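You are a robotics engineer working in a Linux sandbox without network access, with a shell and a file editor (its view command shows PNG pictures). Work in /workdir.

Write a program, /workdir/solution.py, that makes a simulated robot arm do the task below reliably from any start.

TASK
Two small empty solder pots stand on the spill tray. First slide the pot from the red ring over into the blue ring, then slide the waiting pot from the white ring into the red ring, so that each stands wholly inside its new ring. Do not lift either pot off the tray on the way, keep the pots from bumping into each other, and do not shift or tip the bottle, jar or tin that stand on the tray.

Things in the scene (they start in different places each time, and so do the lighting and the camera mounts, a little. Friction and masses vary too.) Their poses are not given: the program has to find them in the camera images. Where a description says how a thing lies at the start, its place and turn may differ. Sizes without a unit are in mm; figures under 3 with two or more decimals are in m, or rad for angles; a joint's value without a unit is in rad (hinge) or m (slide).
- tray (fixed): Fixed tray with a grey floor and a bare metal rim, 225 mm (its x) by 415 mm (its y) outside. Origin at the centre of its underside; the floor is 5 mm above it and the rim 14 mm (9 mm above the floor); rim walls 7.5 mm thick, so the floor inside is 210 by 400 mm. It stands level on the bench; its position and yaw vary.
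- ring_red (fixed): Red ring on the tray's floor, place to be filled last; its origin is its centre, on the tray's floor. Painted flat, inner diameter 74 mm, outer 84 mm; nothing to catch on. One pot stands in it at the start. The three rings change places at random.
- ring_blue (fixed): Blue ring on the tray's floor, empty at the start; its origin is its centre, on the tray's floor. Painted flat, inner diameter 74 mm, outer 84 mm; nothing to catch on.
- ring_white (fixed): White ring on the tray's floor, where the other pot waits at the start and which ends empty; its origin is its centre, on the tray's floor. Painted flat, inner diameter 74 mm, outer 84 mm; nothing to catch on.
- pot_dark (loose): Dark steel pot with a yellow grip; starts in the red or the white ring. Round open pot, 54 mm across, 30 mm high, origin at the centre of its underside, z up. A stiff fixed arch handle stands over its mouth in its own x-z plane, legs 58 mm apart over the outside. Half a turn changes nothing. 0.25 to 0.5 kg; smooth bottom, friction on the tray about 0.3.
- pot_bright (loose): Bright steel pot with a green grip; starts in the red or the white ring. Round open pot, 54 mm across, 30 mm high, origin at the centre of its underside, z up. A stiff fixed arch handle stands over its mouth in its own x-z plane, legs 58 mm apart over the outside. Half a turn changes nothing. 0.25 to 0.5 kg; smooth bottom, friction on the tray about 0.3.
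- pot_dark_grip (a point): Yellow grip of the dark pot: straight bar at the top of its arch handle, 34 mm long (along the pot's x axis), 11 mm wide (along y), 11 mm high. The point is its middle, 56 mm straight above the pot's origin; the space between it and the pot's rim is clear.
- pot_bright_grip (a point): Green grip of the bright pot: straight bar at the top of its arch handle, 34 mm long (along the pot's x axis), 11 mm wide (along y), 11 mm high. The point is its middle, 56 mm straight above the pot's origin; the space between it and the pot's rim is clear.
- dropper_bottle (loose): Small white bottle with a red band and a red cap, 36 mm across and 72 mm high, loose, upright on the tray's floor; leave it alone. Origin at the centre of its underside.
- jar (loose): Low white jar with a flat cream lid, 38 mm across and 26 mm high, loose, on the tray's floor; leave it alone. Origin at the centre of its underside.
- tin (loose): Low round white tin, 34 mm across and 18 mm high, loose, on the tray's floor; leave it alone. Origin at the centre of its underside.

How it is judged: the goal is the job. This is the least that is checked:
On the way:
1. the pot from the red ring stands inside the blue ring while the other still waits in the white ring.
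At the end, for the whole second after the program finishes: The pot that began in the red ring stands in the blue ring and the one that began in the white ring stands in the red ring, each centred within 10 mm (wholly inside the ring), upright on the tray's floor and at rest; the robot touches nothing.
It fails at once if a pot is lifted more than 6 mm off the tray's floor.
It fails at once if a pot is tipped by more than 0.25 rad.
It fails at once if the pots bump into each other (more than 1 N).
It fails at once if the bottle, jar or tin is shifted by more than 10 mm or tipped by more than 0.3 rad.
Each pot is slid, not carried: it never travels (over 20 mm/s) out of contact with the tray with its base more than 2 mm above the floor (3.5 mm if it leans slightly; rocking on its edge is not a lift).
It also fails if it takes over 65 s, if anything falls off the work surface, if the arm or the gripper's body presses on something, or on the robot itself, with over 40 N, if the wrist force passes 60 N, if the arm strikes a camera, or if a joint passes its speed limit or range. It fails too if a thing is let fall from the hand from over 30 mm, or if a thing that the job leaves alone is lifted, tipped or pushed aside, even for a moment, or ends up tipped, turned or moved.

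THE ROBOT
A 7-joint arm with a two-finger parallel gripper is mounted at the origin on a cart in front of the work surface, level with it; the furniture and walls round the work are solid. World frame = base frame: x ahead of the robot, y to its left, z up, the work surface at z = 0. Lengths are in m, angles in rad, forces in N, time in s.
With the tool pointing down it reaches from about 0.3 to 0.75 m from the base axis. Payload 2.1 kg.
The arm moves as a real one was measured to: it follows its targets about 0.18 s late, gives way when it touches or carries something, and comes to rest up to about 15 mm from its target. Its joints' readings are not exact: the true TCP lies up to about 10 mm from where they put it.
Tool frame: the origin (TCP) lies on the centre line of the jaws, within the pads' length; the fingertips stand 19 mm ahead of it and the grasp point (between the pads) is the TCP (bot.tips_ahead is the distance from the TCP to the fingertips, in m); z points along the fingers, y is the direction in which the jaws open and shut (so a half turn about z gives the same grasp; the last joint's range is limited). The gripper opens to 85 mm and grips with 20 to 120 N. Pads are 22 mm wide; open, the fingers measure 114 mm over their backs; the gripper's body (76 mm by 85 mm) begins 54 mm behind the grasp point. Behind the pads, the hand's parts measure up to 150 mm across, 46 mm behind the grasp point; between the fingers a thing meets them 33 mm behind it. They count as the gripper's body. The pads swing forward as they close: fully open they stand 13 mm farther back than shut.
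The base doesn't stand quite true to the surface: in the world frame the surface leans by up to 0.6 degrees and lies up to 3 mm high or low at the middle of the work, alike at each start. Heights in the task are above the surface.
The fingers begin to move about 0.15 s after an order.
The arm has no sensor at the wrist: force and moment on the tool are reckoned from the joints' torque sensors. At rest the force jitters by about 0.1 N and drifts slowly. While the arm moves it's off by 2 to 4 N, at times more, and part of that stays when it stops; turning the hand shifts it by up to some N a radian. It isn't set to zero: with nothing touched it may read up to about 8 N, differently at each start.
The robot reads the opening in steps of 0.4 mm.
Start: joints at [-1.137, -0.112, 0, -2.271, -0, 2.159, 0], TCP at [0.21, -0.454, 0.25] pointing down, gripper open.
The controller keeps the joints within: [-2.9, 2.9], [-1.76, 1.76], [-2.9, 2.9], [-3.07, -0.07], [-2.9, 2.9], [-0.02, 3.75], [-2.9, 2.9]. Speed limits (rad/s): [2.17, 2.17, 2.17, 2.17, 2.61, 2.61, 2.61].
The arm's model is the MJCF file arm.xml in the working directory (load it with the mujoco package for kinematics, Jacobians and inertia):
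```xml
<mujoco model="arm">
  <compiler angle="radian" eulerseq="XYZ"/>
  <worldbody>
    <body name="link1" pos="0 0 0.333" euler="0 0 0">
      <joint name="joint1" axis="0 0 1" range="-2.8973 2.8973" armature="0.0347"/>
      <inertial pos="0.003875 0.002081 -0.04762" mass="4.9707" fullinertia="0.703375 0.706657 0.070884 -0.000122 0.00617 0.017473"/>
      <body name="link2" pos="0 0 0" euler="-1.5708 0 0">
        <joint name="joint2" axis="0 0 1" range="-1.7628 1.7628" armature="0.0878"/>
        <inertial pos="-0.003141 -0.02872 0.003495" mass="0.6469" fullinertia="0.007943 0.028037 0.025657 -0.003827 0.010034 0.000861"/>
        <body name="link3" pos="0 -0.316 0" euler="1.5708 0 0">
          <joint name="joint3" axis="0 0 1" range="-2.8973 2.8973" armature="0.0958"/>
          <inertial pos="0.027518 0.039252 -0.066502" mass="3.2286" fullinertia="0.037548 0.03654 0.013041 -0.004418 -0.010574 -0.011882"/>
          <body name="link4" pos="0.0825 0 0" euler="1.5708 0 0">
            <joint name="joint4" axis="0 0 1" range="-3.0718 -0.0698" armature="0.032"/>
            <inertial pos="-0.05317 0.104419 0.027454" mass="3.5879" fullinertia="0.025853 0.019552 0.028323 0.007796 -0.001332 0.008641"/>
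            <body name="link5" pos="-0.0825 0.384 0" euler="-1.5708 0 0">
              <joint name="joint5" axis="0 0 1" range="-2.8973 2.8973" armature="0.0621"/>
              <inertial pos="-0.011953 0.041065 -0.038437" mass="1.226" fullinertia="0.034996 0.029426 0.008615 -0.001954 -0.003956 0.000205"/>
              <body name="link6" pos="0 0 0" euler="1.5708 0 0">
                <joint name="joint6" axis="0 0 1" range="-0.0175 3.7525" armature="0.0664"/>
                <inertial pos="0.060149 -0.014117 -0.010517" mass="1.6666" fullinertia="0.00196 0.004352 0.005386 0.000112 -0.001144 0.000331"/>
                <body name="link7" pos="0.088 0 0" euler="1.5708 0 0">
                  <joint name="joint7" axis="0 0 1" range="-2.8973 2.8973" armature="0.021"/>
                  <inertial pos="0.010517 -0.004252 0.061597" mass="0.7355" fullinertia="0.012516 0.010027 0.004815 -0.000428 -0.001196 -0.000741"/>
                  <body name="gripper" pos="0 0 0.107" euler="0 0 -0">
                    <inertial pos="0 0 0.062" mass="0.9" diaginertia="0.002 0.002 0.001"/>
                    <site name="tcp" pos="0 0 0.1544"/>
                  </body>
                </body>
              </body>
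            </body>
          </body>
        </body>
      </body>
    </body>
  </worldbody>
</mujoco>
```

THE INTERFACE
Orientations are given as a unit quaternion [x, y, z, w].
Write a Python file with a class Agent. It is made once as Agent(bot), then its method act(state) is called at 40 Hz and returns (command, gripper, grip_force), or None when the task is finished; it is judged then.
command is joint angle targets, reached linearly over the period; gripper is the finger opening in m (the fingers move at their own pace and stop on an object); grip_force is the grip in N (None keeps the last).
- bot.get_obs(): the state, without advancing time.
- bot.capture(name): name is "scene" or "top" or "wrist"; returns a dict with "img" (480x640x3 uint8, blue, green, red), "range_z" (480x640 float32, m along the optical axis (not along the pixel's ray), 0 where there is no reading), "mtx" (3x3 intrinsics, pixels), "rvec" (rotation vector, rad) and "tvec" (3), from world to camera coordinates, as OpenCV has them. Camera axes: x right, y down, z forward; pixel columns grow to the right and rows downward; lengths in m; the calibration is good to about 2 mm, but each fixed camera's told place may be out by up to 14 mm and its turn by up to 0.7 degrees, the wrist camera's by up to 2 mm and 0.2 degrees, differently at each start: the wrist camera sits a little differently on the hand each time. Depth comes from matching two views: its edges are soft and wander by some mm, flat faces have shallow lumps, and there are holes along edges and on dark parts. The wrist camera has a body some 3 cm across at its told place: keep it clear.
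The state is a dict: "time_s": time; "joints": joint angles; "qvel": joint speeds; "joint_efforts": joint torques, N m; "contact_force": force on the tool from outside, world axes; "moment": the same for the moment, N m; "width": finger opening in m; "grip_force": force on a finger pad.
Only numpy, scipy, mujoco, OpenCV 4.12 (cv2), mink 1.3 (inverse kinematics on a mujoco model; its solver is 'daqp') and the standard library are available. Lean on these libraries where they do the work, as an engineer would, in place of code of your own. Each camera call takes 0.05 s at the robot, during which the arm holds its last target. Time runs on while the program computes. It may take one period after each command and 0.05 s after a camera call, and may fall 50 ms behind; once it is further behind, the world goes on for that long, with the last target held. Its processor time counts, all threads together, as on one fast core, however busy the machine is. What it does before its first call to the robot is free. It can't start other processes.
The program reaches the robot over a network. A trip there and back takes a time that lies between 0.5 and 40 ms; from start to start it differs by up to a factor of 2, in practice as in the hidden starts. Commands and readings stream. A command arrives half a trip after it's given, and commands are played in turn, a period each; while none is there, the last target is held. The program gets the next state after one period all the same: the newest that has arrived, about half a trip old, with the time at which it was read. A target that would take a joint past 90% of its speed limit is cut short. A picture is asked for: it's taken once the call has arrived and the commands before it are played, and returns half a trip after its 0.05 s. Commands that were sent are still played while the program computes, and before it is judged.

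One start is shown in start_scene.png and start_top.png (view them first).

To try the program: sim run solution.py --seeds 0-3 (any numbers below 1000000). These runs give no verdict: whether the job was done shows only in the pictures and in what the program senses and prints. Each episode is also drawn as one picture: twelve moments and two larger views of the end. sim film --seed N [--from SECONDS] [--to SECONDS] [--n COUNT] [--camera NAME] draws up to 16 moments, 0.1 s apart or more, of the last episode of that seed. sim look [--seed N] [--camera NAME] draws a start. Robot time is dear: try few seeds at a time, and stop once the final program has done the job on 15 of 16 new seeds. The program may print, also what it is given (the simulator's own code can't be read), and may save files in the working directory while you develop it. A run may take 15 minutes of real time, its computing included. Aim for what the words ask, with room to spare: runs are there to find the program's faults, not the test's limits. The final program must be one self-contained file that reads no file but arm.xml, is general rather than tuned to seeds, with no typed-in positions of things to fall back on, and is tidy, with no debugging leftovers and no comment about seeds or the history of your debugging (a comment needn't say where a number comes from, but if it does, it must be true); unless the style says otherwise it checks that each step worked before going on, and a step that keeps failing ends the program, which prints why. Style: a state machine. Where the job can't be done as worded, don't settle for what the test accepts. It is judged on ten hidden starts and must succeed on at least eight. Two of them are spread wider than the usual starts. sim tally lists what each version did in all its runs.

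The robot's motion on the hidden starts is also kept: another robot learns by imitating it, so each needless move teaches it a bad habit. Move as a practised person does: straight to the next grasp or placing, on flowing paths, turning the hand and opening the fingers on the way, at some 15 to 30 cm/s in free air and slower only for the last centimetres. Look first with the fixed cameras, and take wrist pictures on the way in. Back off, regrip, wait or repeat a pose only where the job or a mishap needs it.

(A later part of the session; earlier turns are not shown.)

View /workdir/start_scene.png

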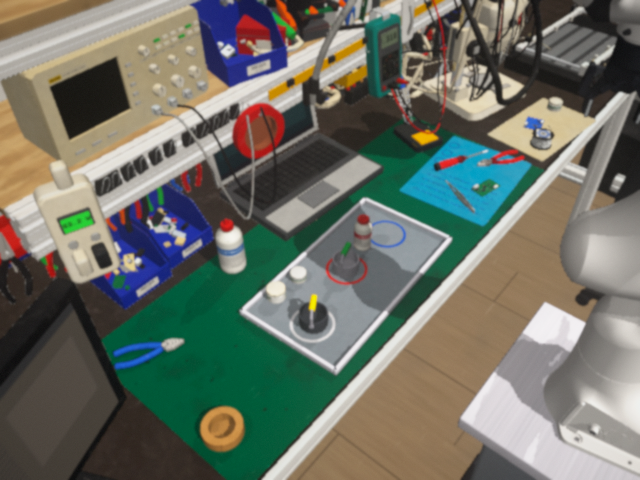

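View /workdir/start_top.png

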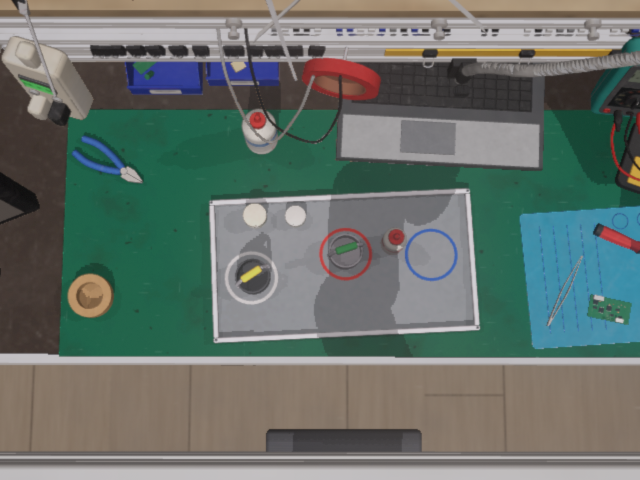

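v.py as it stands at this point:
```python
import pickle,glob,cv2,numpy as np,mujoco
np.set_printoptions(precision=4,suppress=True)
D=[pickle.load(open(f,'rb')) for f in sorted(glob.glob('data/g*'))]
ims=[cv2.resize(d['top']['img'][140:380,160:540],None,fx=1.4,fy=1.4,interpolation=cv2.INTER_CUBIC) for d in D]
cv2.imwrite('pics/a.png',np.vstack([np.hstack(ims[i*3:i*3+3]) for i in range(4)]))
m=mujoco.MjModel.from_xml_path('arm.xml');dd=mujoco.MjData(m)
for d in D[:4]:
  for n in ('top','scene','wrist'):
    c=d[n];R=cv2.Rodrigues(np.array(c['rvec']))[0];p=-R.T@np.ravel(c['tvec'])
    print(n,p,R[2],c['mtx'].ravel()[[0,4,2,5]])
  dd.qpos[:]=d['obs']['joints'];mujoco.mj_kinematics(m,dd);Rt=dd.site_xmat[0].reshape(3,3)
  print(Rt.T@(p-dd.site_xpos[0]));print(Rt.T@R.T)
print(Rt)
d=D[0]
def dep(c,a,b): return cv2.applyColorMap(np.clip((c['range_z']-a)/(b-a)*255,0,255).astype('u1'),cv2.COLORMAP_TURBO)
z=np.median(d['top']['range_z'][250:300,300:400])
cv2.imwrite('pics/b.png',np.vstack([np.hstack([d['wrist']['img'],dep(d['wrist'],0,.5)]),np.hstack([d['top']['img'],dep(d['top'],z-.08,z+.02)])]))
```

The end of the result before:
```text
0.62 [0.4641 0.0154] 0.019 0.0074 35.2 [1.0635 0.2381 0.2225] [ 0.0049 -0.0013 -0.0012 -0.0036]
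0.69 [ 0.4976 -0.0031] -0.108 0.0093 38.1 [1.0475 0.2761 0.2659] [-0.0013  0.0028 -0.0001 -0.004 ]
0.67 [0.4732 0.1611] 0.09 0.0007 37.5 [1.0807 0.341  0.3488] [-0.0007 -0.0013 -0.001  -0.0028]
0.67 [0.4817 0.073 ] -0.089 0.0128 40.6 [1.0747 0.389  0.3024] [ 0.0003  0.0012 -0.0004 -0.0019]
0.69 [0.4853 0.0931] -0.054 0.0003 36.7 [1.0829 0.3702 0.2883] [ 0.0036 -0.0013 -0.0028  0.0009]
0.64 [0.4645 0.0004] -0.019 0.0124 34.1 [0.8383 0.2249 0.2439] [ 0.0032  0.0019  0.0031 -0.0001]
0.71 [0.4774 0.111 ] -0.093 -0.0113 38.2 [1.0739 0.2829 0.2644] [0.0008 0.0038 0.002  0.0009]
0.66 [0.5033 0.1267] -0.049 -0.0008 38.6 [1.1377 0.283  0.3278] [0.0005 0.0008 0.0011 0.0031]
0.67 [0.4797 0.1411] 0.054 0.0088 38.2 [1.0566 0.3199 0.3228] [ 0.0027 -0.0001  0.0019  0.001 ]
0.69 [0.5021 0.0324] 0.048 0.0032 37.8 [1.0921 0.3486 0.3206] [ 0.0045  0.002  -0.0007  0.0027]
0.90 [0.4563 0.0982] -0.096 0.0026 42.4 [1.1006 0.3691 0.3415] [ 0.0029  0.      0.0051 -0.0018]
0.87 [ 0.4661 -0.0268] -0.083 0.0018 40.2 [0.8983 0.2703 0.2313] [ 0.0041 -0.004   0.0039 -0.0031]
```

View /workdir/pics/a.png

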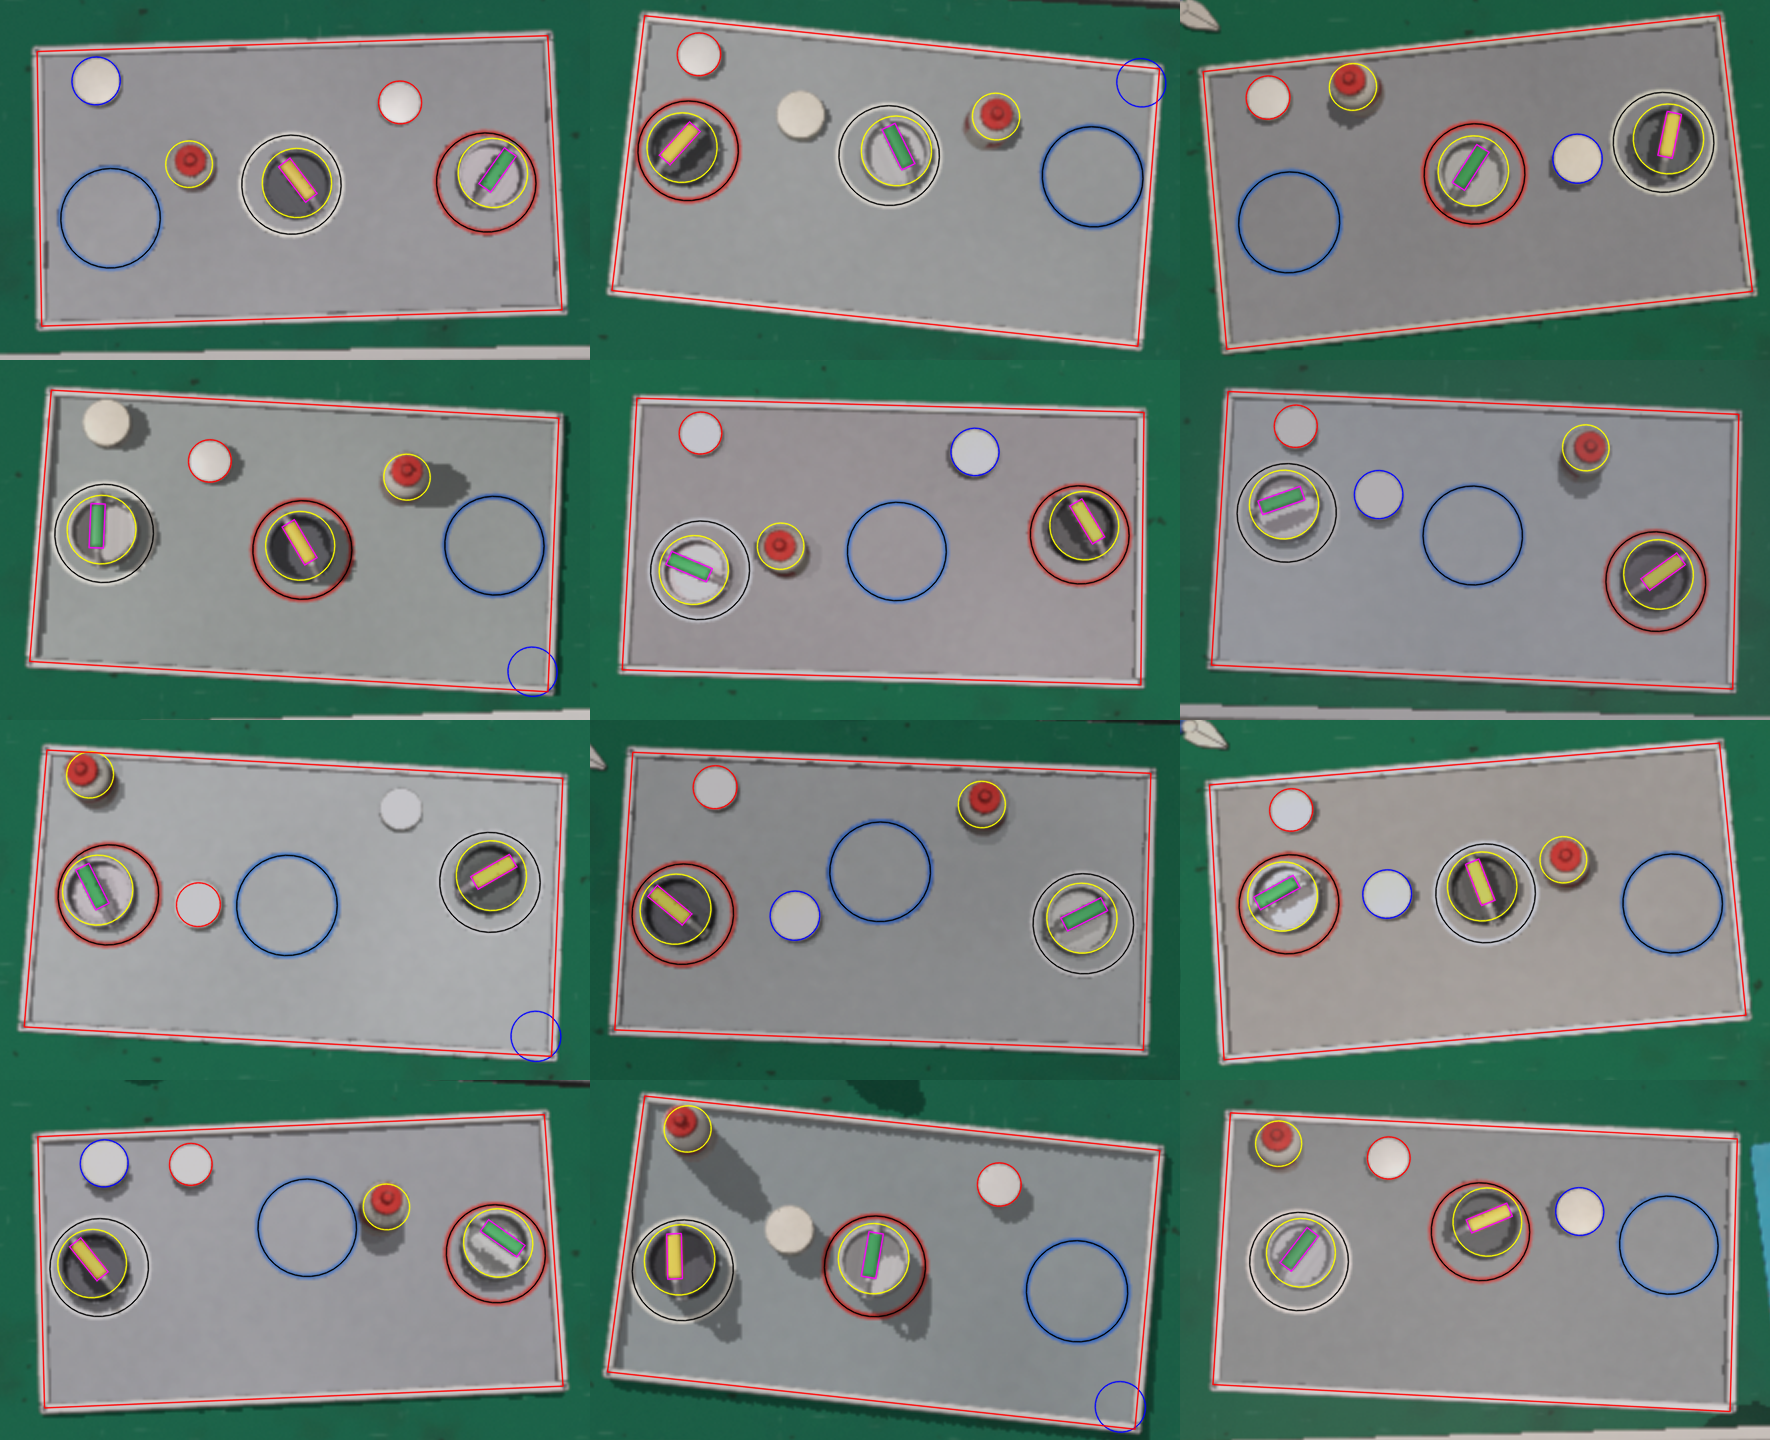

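```bash
cd /workdir; cat p1.py > exp1.py; cat >> exp1.py <<'E'
import pickle,time
class Agent:
    def __init__(s,bot):
        s.bot=bot
        s.m=mujoco.MjModel.from_xml_path('arm.xml'); s.c=mink.Configuration(s.m)
        s.task=mink.FrameTask('tcp','site',1,1); s.post=mink.PostureTask(s.m,1e-2)
        s.top=bot.capture('top'); s.M=TrayMap(Picture(s.top))
        s.q0=bot.get_obs()['joints']; s.c.update(s.q0); s.post.set_target(s.q0)
        s.log=[];s.pics=[];s.g=s.run()
    def ik(s,p,yaw):
        R=np.eye(3);R[:2,:2]=rot2(yaw);R=R@np.diag([1,-1,-1.])
        s.task.set_target(mink.SE3.from_rotation_and_translation(mink.SO3.from_matrix(R),p))
        for _ in range(2): s.c.integrate_inplace(mink.solve_ik(s.c,[s.task,s.post],1.,'daqp',1e-6,limits=[]),1.)
        return s.c.q.copy()
    def run(s):
        T=s.c.get_transform_frame_to_world('tcp','site');x=np.r_[T.translation(),-1.137]
        a=s.M.pots['red'];b=s.M.pots['white'];bl=s.M.rings['blue'];ya=wrap_half_turn(a.yaw);yb=wrap_half_turn(b.yaw)
        for goal,dur,w,shots in [(np.r_[a.xy,.16,ya],3,.04,(.6,.8)),(np.r_[a.xy,.11,ya],1,.04,()),(np.r_[a.xy-[.06,0],.12,ya],1.2,.04,()),(np.r_[bl,.12,ya],3,.012,()),(np.r_[b.xy,.12,yb],2,.04,(.5,))]:
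            n=int(dur*40)
            for i in range(1,n+25):
                u=min(i/n,1);u=u**3*(10-15*u+6*u*u);y=x+(goal-x)*u
                if i in [int(f*n) for f in shots] or i==n+24: s.pics.append((s.st,s.bot.capture('wrist'),s.bot.get_obs()))
                yield s.ik(y[:3],y[3]),w,30
            x=goal
    def act(s,st):
        s.st=st;t=time.process_time()
        r=next(s.g,None)
        if r is None:
            pickle.dump((s.top,s.log,s.pics),open(f'data/e{time.time_ns()}.pkl','wb'));return None
        s.log.append((st,r[0],time.process_time()-t));return r
E
sim run exp1.py --seeds 0-1; python -c "import matplotlib"; ls data pics
```

```text
seed 0: ran (15.19 s, 0.1 s of it while the program computed)
  peaks (forces smoothed over 0.04 s; joint_speed as a share of its limit): {'wrist_N': 2.41, 'joint_speed': 0.32}
seed 1: ran (15.25 s, 0.22 s of it while the program computed)
  peaks (forces smoothed over 0.04 s; joint_speed as a share of its limit): {'wrist_N': 2.3, 'joint_speed': 0.36}
seed 0 drawn, picture: /workdir/pics/film_14_0.png
seed 1 drawn, picture: /workdir/pics/film_14_1.png
2 run
data:
e1799216489580023632.pkl
e1799216489986267349.pkl
g1799216192389178488.pkl
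g1799216192527068028.pkl
g1799216192634321644.pkl
g1799216193101045094.pkl
g1799216209808753403.pkl
g1799216210327625415.pkl
g1799216210806184769.pkl
g1799216211725550780.pkl
g1799216223817970539.pkl
g1799216225673771280.pkl
g1799216226392206581.pkl
g1799216226828930486.pkl

pics:
a.png
b.png
film_14_0.png
film_14_1.png
Traceback (most recent call last):
  File "<string>", line 1, in <module>
    import matplotlib
ModuleNotFoundError: No module named 'matplotlib'
```

```bash
cd /workdir; cat > plot.py <<'E'
import cv2,numpy as np,mujoco
COL=[(0,0,220),(0,150,0),(220,0,0),(0,160,200),(200,0,200),(180,180,0),(0,0,0)]
def plot(t,panels,path,W=1500,H=200):
    out=[]
    for name,Y in panels:
        Y=np.asarray(Y,float).reshape(len(t),-1);im=np.full((H,W,3),255,'u1');a,b=np.nanmin(Y),np.nanmax(Y);b+=1e-9
        X=(t-t[0])/(t[-1]-t[0])*(W-60)+55;f=lambda y:(H-12)-(y-a)/(b-a)*(H-30)
        for s in range(int(t[0])+1,int(t[-1])+1):
            x=int(np.interp(s,t,X));cv2.line(im,(x,0),(x,H),(225,)*3);cv2.putText(im,str(s),(x,H-2),0,.35,(0,0,0))
        st=10**np.floor(np.log10((b-a)/2));st*=1 if (b-a)/st<8 else 2 if (b-a)/st<14 else 5
        for y in np.arange(np.ceil(a/st)*st,b,st):
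            cv2.line(im,(50,int(f(y))),(W,int(f(y))),(150,)*3 if abs(y)<1e-9 else (225,)*3);cv2.putText(im,f'{y:.3g}',(0,int(f(y))),0,.4,(0,0,0))
        for k in range(Y.shape[1]): cv2.polylines(im,[np.c_[X,f(np.nan_to_num(Y[:,k]))].astype('i4')],False,COL[k%7],1,cv2.LINE_AA)
        cv2.putText(im,name,(60,13),0,.5,(0,0,0));out.append(im)
    cv2.imwrite(path,np.vstack(out))
m=mujoco.MjModel.from_xml_path('arm.xml');dd=mujoco.MjData(m)
def fk(q):
    dd.qpos[:]=q;mujoco.mj_kinematics(m,dd);return dd.site_xpos[0].copy(),dd.site_xmat[0].reshape(3,3).copy()
E
cat > t2.py <<'E'
import pickle,glob
from plot import *
np.set_printoptions(precision=4,suppress=True,linewidth=150)
ims=[]
for f in sorted(glob.glob('data/e*')):
    top,log,pics=pickle.load(open(f,'rb'))
    t=np.array([l[0]['time_s'] for l in log]);q=np.array([l[0]['joints'] for l in log]);c=np.array([l[1] for l in log]);qd=np.array([l[0]['qvel'] for l in log]);F=np.array([l[0]['contact_force'] for l in log])
    print(np.median([l[2] for l in log]),np.diff(t)[np.diff(t)>.026])
    for j in range(7):
        best=None
        for dl in np.arange(0,.15,.0125):
            e=np.interp(t-dl,t,c[:,j])-q[:,j];mv=abs(qd[:,j])>.015
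            if mv.sum()<10: continue
            A=np.c_[qd[:,j],np.sign(qd[:,j]),np.ones(len(t)),np.gradient(qd[:,j],t)][mv];x=np.linalg.lstsq(A,e[mv])[0];r=np.std(A@x-e[mv])
            if best is None or r<best[0]: best=(r,dl,*x)
        print(j,np.array(best))
    for s,sh,s2 in pics:
        R=cv2.Rodrigues(sh['rvec'])[0];eye=-R.T@sh['tvec'].ravel()
        print(s['time_s'],s2['time_s'],*[fk(x['joints'])[1].T@(eye-fk(x['joints'])[0]) for x in (s,s2)])
    ims+= [p[1]['img'] for p in pics[:6]]
P=np.array([fk(x)[0] for x in q]);C=np.array([fk(x)[0] for x in c])
plot(t,[('cmd-q',c-q),('qd',qd),('cart err mm',(C-P)*1e3),('F',F),('w',[l[0]['width'] for l in log])],'pics/b.png',H=260)
cv2.imwrite('pics/a.png',np.vstack([np.hstack(ims[i*3:i*3+3]) for i in range(4)]))
E
python t2.py
```

View /workdir/pics/a.png

View /workdir/pics/b.png

```text
0.0 [0.0833 0.0834 0.0833 0.0833 0.0834 0.0833 0.0833]
0 [ 0.0072  0.05    0.1346  0.0162 -0.005   0.0129]
1 [ 0.0062  0.1375  0.1405  0.0231 -0.008   0.008 ]
2 [0.0069 0.075  0.1166 0.0129 0.0025 0.0081]
3 [0.0039 0.075  0.1832 0.0234 0.0007 0.0129]
4 [ 0.0057  0.1375  0.0596  0.0231 -0.0031 -0.0009]
5 [ 0.0051  0.1375  0.0508  0.0234 -0.0042  0.0046]
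6 [ 0.006   0.075   0.1242  0.0326 -0.0048  0.0038]
2.05 2.1083 [-0.0832 -0.0271 -0.1238] [-0.0718 -0.0077 -0.1263]
2.7083 2.7667 [-0.0821 -0.0263 -0.1239] [-0.0786 -0.013  -0.1255]
3.9667 4.025 [-0.0815 -0.0243 -0.1242] [-0.0815 -0.0243 -0.1242]
5.625 5.6833 [-0.0815 -0.0243 -0.1242] [-0.0815 -0.0243 -0.1242]
7.4833 7.5417 [-0.0815 -0.0243 -0.1242] [-0.0815 -0.0243 -0.1242]
11.1417 11.2 [-0.0815 -0.0243 -0.1242] [-0.0816 -0.0243 -0.1242]
12.2 12.2583 [-0.0801 -0.0224 -0.1242] [-0.0899 -0.0364 -0.1239]
13.8583 13.9167 [-0.0815 -0.0243 -0.1242] [-0.0815 -0.0243 -0.1242]
0.0 [0.0917 0.0917 0.0916 0.0917 0.0917 0.0916 0.0917]
0 [ 0.0081  0.0875  0.1123  0.0084 -0.0053  0.0032]
1 [ 0.006   0.1375  0.1455  0.0207 -0.009   0.0076]
2 [0.0065 0.0625 0.1344 0.0088 0.0029 0.0092]
3 [0.0062 0.1    0.1693 0.0209 0.0018 0.0081]
4 [ 0.0061  0.1375  0.0659  0.0197 -0.0013 -0.0006]
5 [ 0.0059  0.1375  0.051   0.0229 -0.0049  0.0062]
6 [ 0.0079  0.1375  0.0681  0.0245 -0.0011 -0.0005]
1.9333 2.0 [-0.0834 -0.0271 -0.1238] [-0.0689 -0.0053 -0.1271]
2.6 2.6667 [-0.0823 -0.0264 -0.1239] [-0.0767 -0.0103 -0.1258]
3.8667 3.9333 [-0.0815 -0.0243 -0.1242] [-0.0815 -0.0243 -0.1242]
5.5333 5.6 [-0.0815 -0.0243 -0.1242] [-0.0815 -0.0243 -0.1242]
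7.4 7.4667 [-0.0815 -0.0243 -0.1242] [-0.0815 -0.0243 -0.1242]
11.0667 11.1333 [-0.0815 -0.0243 -0.1242] [-0.0815 -0.0243 -0.1242]
12.1333 12.2 [-0.082  -0.0248 -0.1242] [-0.0787 -0.0209 -0.1242]
13.8 13.8583 [-0.0815 -0.0243 -0.1242] [-0.0815 -0.0243 -0.1242]
```

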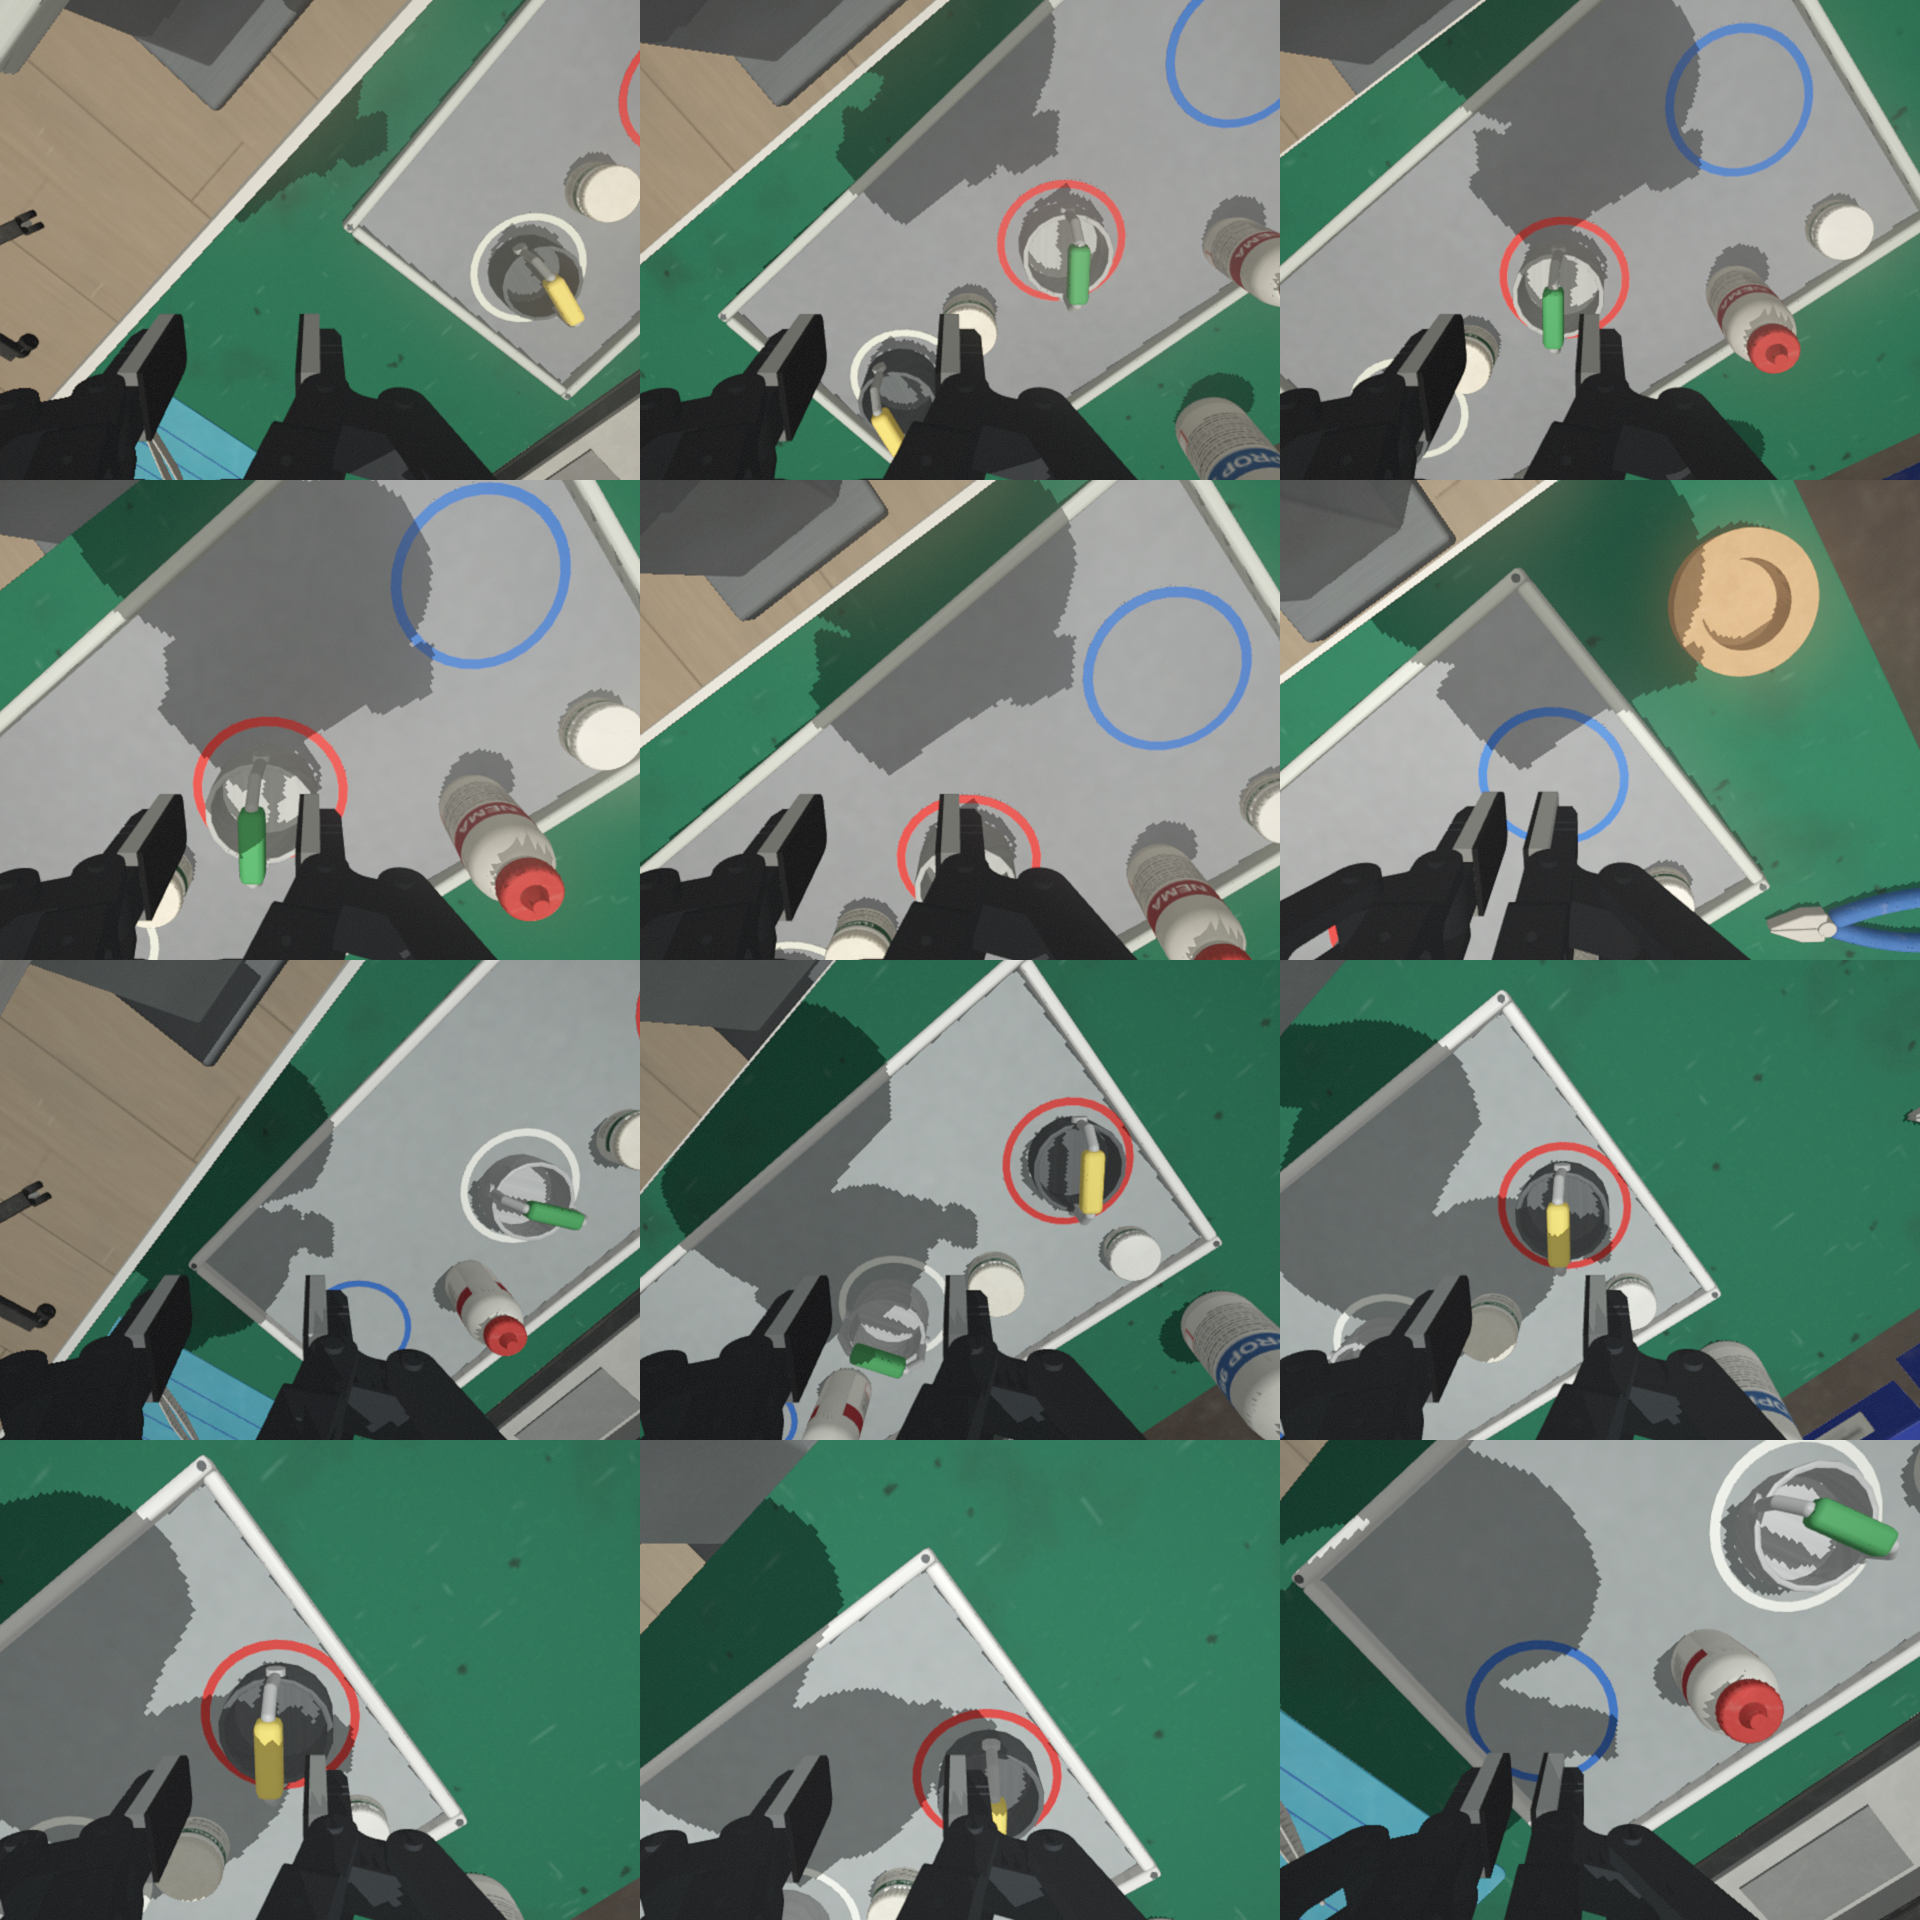

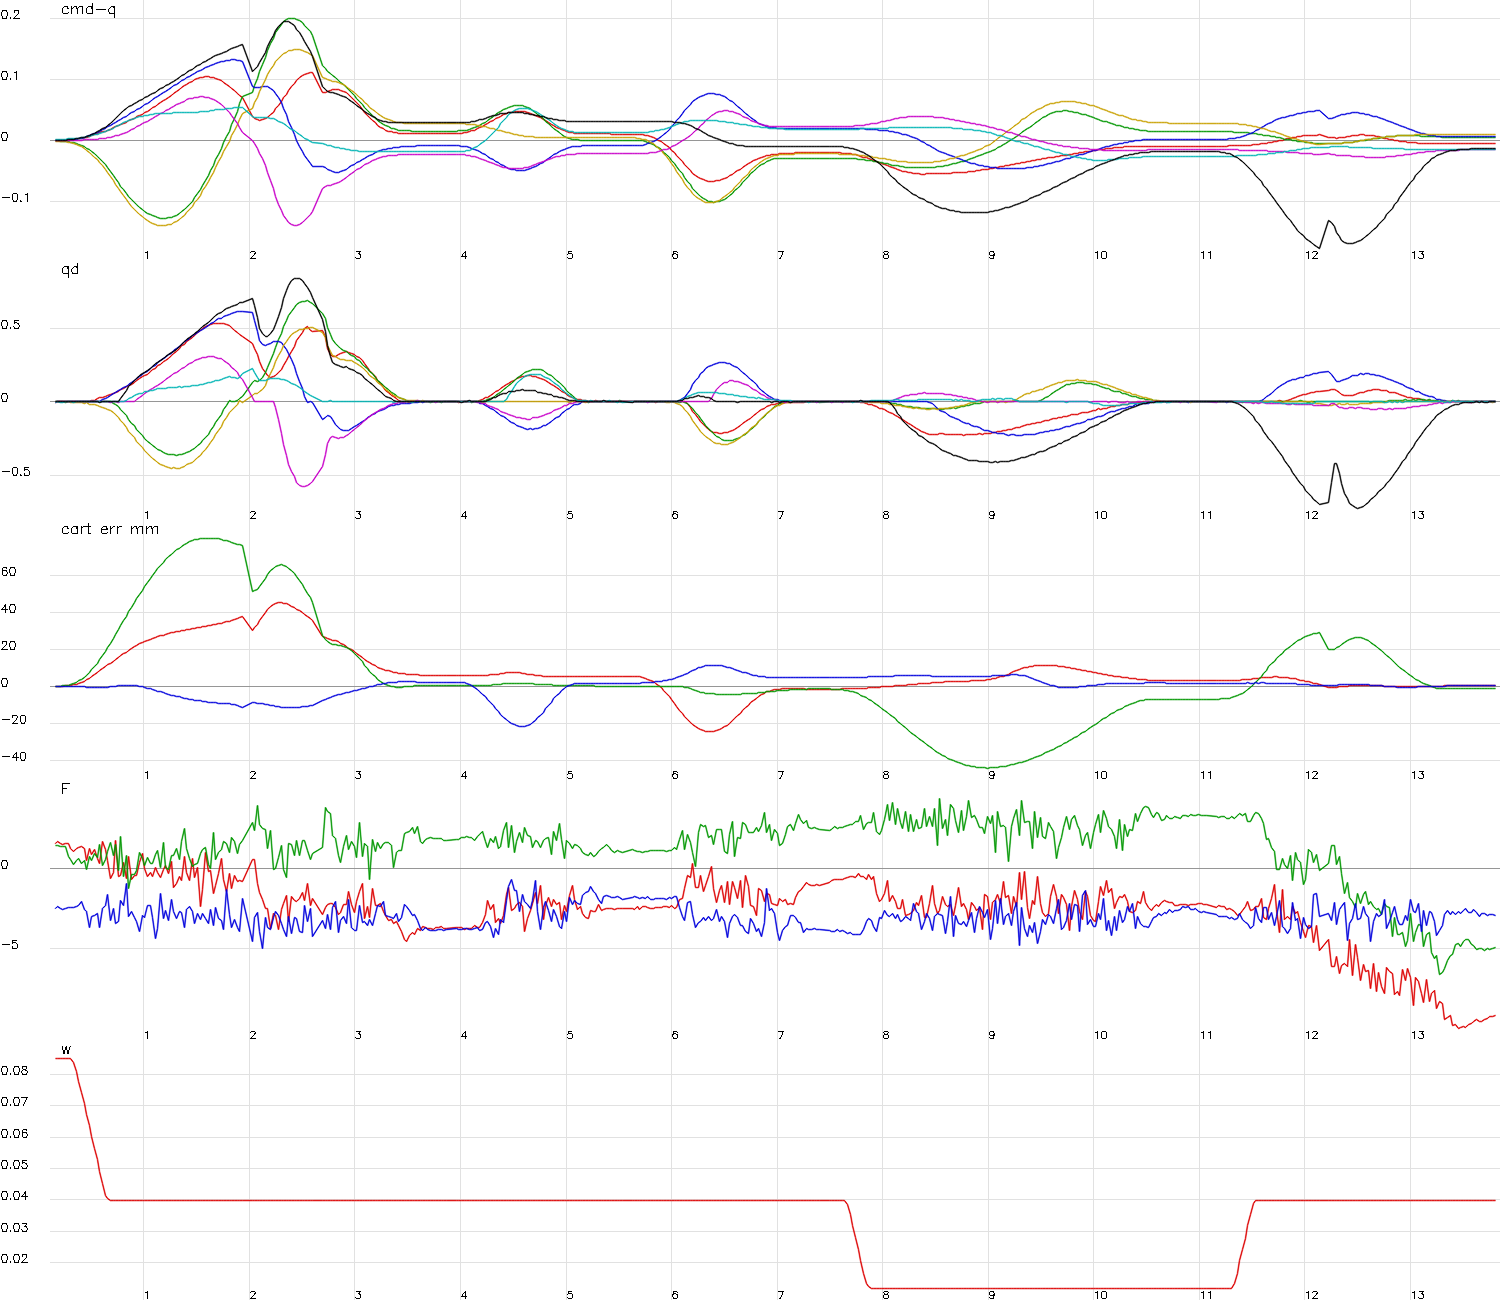

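```bash
cd /workdir; cat > t3.py <<'E'
import pickle,glob
from plot import *
from scipy.optimize import least_squares
np.set_printoptions(precision=3,suppress=True,linewidth=170)
def load(f):
    top,log,pics=pickle.load(open(f,'rb'))
    t=np.array([l[0]['time_s'] for l in log]);q=np.array([l[0]['joints'] for l in log]);c=np.array([l[1] for l in log]);qd=np.array([l[0]['qvel'] for l in log])
    ok=np.ones(len(t),bool)
    for i in np.nonzero(np.diff(t)>.03)[0]: ok[i-1:i+6]=False
    Js=[];Ma=[];qdd=np.gradient(qd,t,axis=0)
    for a,b,cc in zip(q,qd,qdd):
        dd.qpos[:]=a;dd.qvel[:]=0;mujoco.mj_forward(m,dd);J=np.zeros((6,7));mujoco.mj_jacSite(m,dd,J[:3],J[3:],0);Js.append(J)
        r=np.zeros(7);mujoco.mj_mulM(m,dd,r,cc);Ma.append(r)
    return t,q,c,qd,np.array(Js),np.array(Ma),ok
for f in sorted(glob.glob('data/e*')):
    t,q,c,qd,J,Ma,ok=load(f)
    def tau(x):
        e=np.array([np.interp(t-x[0],t,c[:,j]) for j in range(7)]).T-q
        kx=np.repeat(x[1:3],3);dx=np.repeat(x[3:5],3)
        w=kx*np.einsum('nij,nj->ni',J,e)-dx*np.einsum('nij,nj->ni',J,qd)
        return np.einsum('nij,ni->nj',J,w)+x[5:12]*e-x[12:19]*qd-Ma*x[33]
    x0=np.r_[.05,400,15,37,2,40,30,50,25,35,25,10,4,6,5,5,3,2,1,np.ones(7)*.5,np.zeros(7),1]
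    mv=(abs(qd)>.02)&ok[:,None]
    for free in ([0,*range(19,33)],[0,1,3,*range(19,33)],[0,1,2,3,4,*range(12,34)]):
        def full(y): x=x0.copy();x[free]=y;return x
        def res(y): x=full(y);return (tau(x)-x[19:26]*np.sign(qd)-x[26:33])[mv]
        r=least_squares(res,x0[free],x_scale='jac');x=full(r.x);print(np.std(r.fun).round(3),x[:5],x[12:19],'fr',x[19:26],'b',x[26:])
T=tau(x)
plot(t,[(f'j{j+1}',np.c_[T[:,j],np.clip(qd[:,j]*10,-1,1)]) for j in range(7)],'pics/b.png',H=180)
E
python t3.py
```

View /workdir/pics/b.png

```text
0.26 [  0.102 400.     15.     37.      2.   ] [4. 6. 5. 5. 3. 2. 1.] fr [0.843 0.849 0.704 1.253 0.84  0.408 0.511] b [-0.408 -0.928 -0.006  0.992  0.051  0.318 -0.003  1.   ]
0.214 [  0.088 254.279  15.     25.333   2.   ] [4. 6. 5. 5. 3. 2. 1.] fr [0.829 0.86  0.821 0.974 0.907 0.562 0.563] b [-0.324 -0.723  0.075  0.674  0.046  0.195 -0.043  1.   ]
0.123 [ 0.122 94.851  3.272  1.937  0.127] [4.167 4.475 5.02  4.931 2.728 2.853 0.794] fr [0.597 0.769 0.552 0.664 0.798 0.384 0.363] b [-0.205 -0.343  0.108  0.253 -0.032 -0.038 -0.059  0.365]
0.267 [  0.103 400.     15.     37.      2.   ] [4. 6. 5. 5. 3. 2. 1.] fr [0.665 0.765 0.696 1.206 0.843 0.487 0.502] b [-0.43  -1.096 -0.069  1.07   0.038  0.286  0.006  1.   ]
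0.215 [  0.089 248.202  15.     24.56    2.   ] [4. 6. 5. 5. 3. 2. 1.] fr [0.667 0.781 0.746 0.915 0.916 0.612 0.553] b [-0.312 -0.829  0.049  0.712  0.015  0.159 -0.03   1.   ]
0.114 [ 0.124 81.929  4.917 -0.053  0.359] [4.427 4.796 5.04  4.924 2.437 2.116 0.879] fr [0.496 0.659 0.55  0.626 0.803 0.495 0.318] b [-0.219 -0.407  0.142  0.255  0.028 -0.068 -0.033  0.305]
```

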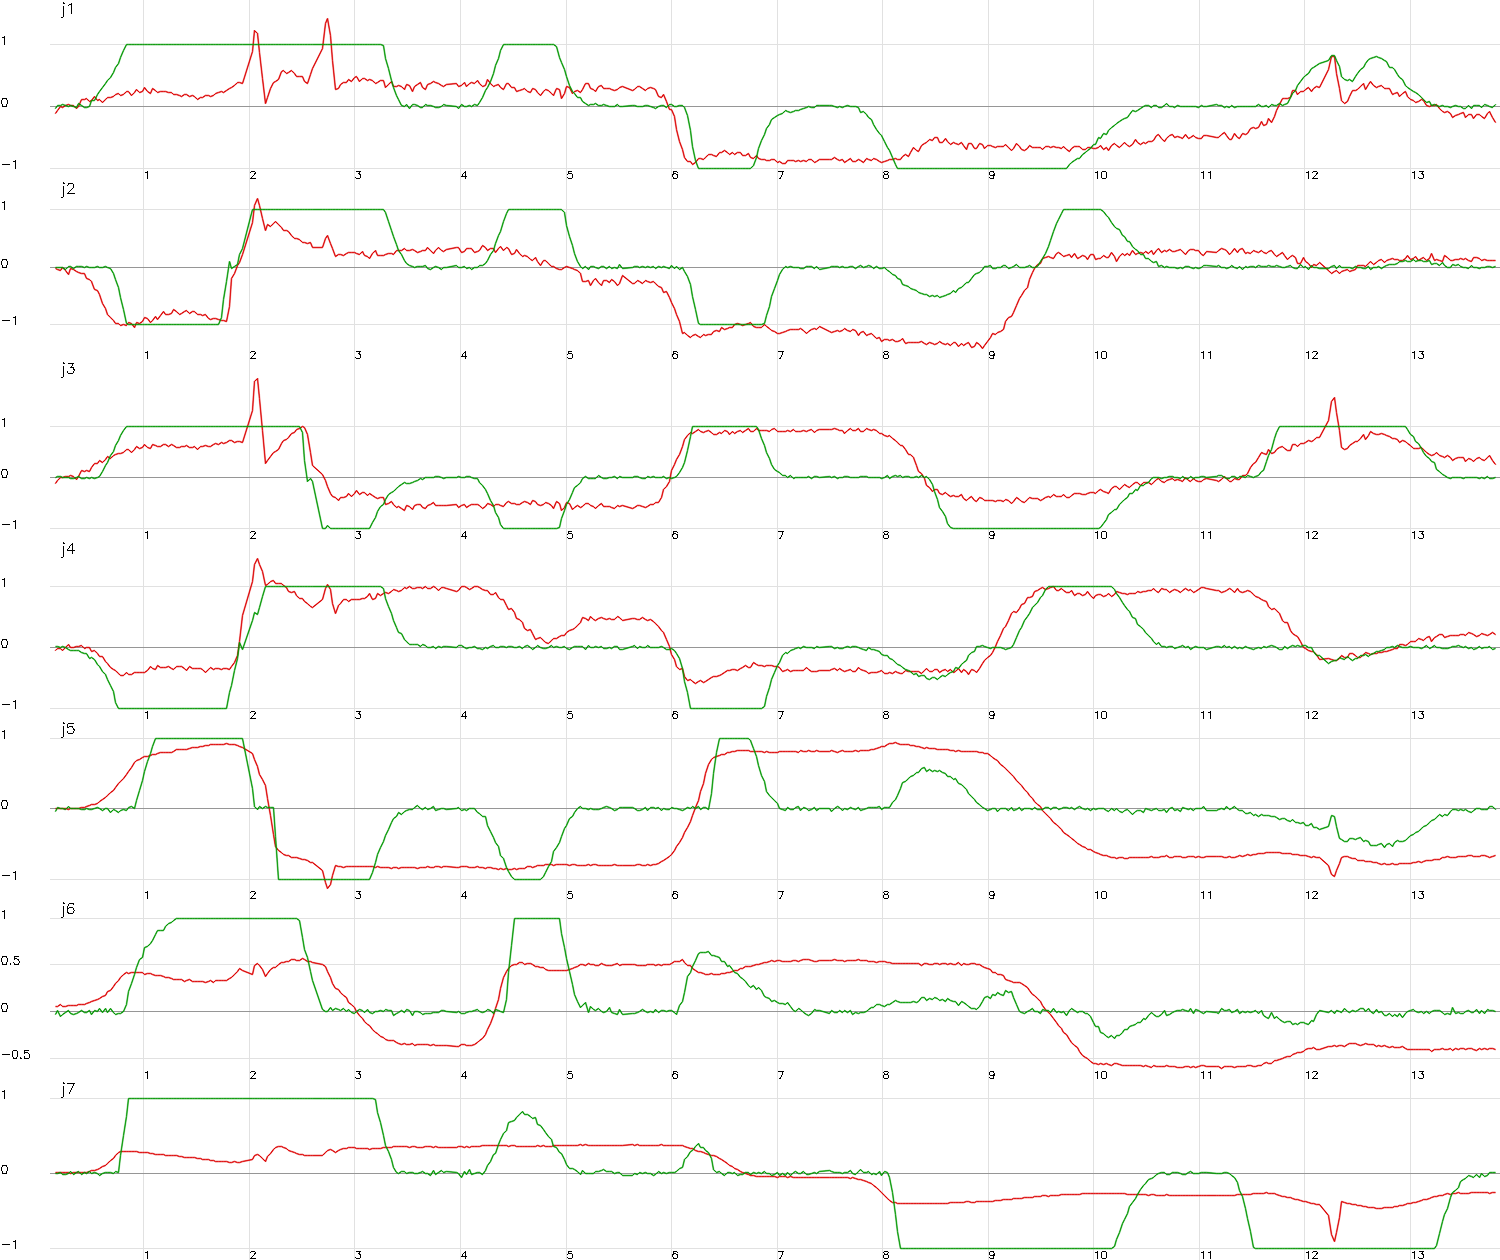

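```bash
cd /workdir; cat > t4.py <<'E'
import pickle,glob,sys
from plot import *
from scipy.optimize import least_squares
from multiprocessing import Pool
np.set_printoptions(precision=3,suppress=True,linewidth=170)
def simulate(x,t,q,c):
    mm=mujoco.MjModel.from_xml_path('arm.xml');mm.opt.gravity[:]=0;h=mm.opt.timestep=1/240
    mm.dof_frictionloss[:]=abs(x[20:27]);mm.dof_damping[:]=x[13:20];mm.dof_solimp[:,:2]=.99;mm.dof_solref[:,0]=.009;mm.dof_armature[:]+=.05
    d=mujoco.MjData(mm);d.qpos[:]=q[0]
    T=np.arange(t[0],t[-1],h);tt=np.c_[t+1e-5,t+.0249].ravel()+x[0];cc=np.stack([np.vstack([c[:1],c[:-1]]),c],1).reshape(-1,7)
    C=np.array([np.interp(T,tt,cc[:,j]) for j in range(7)]).T
    J=np.zeros((6,7));kx=np.repeat(x[2:4],3);dx=np.repeat(x[4:6],3);Q=[];cf=C[0].copy();al=1-np.exp(-h/abs(x[1]))
    for ci in C:
        cf+=al*(ci-cf);Q.append(d.qpos.copy())
        mujoco.mj_step1(mm,d);mujoco.mj_jacSite(mm,d,J[:3],J[3:],0);e=cf-d.qpos
        d.qfrc_applied[:]=J.T@(kx*(J@e)-dx*(J@d.qvel))+x[6:13]*e+x[27:34];mujoco.mj_step2(mm,d)
    Q=np.array(Q);return np.array([np.interp(t,T,Q[:,j]) for j in range(7)]).T
def go(a):
    f,free=a
    top,log,pics=pickle.load(open(f,'rb'))
    t=np.array([l[0]['time_s'] for l in log]);q=np.array([l[0]['joints'] for l in log]);c=np.array([l[1] for l in log])
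    P=np.array([fk(v)[0] for v in q])
    x0=np.r_[.04,.03,400,15,37,2,40,30,50,25,35,25,10,4,6,5,5,3,2,1,.7,.8,.7,1,.8,.5,.45,np.ones(7)*.01]
    def full(y): x=x0.copy();x[free]=y;return x
    def res(y):
        s=simulate(full(y),t,q,c);return np.c_[s-q,5*(np.array([fk(v)[0] for v in s])-P)].ravel()
    r=least_squares(res,x0[free],x_scale=np.maximum(abs(x0[free]),[.3 if i>=27 else 0 for i in free]),diff_step=1e-2,max_nfev=14);x=full(r.x);R=r.fun.reshape(-1,10)
    return f'{R[:,:7].std(0)*1e3} {R[:,7:].std(0)*200}\n  {x[:6]} K{x[6:13]} D{x[13:20]} f{x[20:27]} b{x[27:]}'
fs=sorted(glob.glob('data/e*'))
for s in Pool(4).map(go,[(f,fr) for fr in ([0,1,*range(20,34)],list(range(34))) for f in fs]): print(s)
E
time OMP_NUM_THREADS=1 OPENBLAS_NUM_THREADS=1 python t4.py
```

```text
[2.226 3.791 1.67  2.896 2.386 4.807 2.398] [1.021 1.124 0.568]
  [  0.029   0.055 400.     15.     37.      2.   ] K[40. 30. 50. 25. 35. 25. 10.] D[4. 6. 5. 5. 3. 2. 1.] f[0.746 1.012 0.713 0.828 0.887 0.562 0.458] b[ 0.422  1.037 -0.014 -1.168 -0.022 -0.372 -0.019]
[2.392 3.349 1.788 2.589 2.621 5.288 2.278] [1.29  1.068 0.649]
  [  0.019   0.065 400.     15.     37.      2.   ] K[40. 30. 50. 25. 35. 25. 10.] D[4. 6. 5. 5. 3. 2. 1.] f[0.653 0.925 0.726 0.843 0.865 0.543 0.465] b[ 0.473  1.114  0.03  -1.099  0.023 -0.323 -0.009]
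[1.943 2.906 1.217 2.151 1.102 1.282 1.864] [0.564 0.889 0.559]
  [  0.041   0.052 423.641  18.358  33.382   3.216] K[44.803 35.764 49.825 82.001 69.826 76.423 38.61 ] D[ 4.24   6.089  4.728 13.28   4.368  8.748  3.25 ] f[0.808 1.131 0.676 2.4   1.855 1.55  1.447] b[ 0.536  1.135  0.107 -1.324 -0.076 -0.092  0.013]
[1.819 2.951 1.315 1.925 1.234 0.914 1.901] [0.58  0.923 0.646]
  [  0.034   0.081 449.39   24.496  24.033   2.406] K[53.541 44.548 58.224 63.351 80.057 71.264 27.895] D[4.427 6.769 4.422 9.957 3.828 5.655 2.032] f[0.821 1.29  0.847 1.87  2.012 1.503 1.029] b[ 0.569  1.41   0.031 -1.433 -0.02  -0.175 -0.007]

real	1m22.707s
user	2m34.263s
sys	0m0.562s
```

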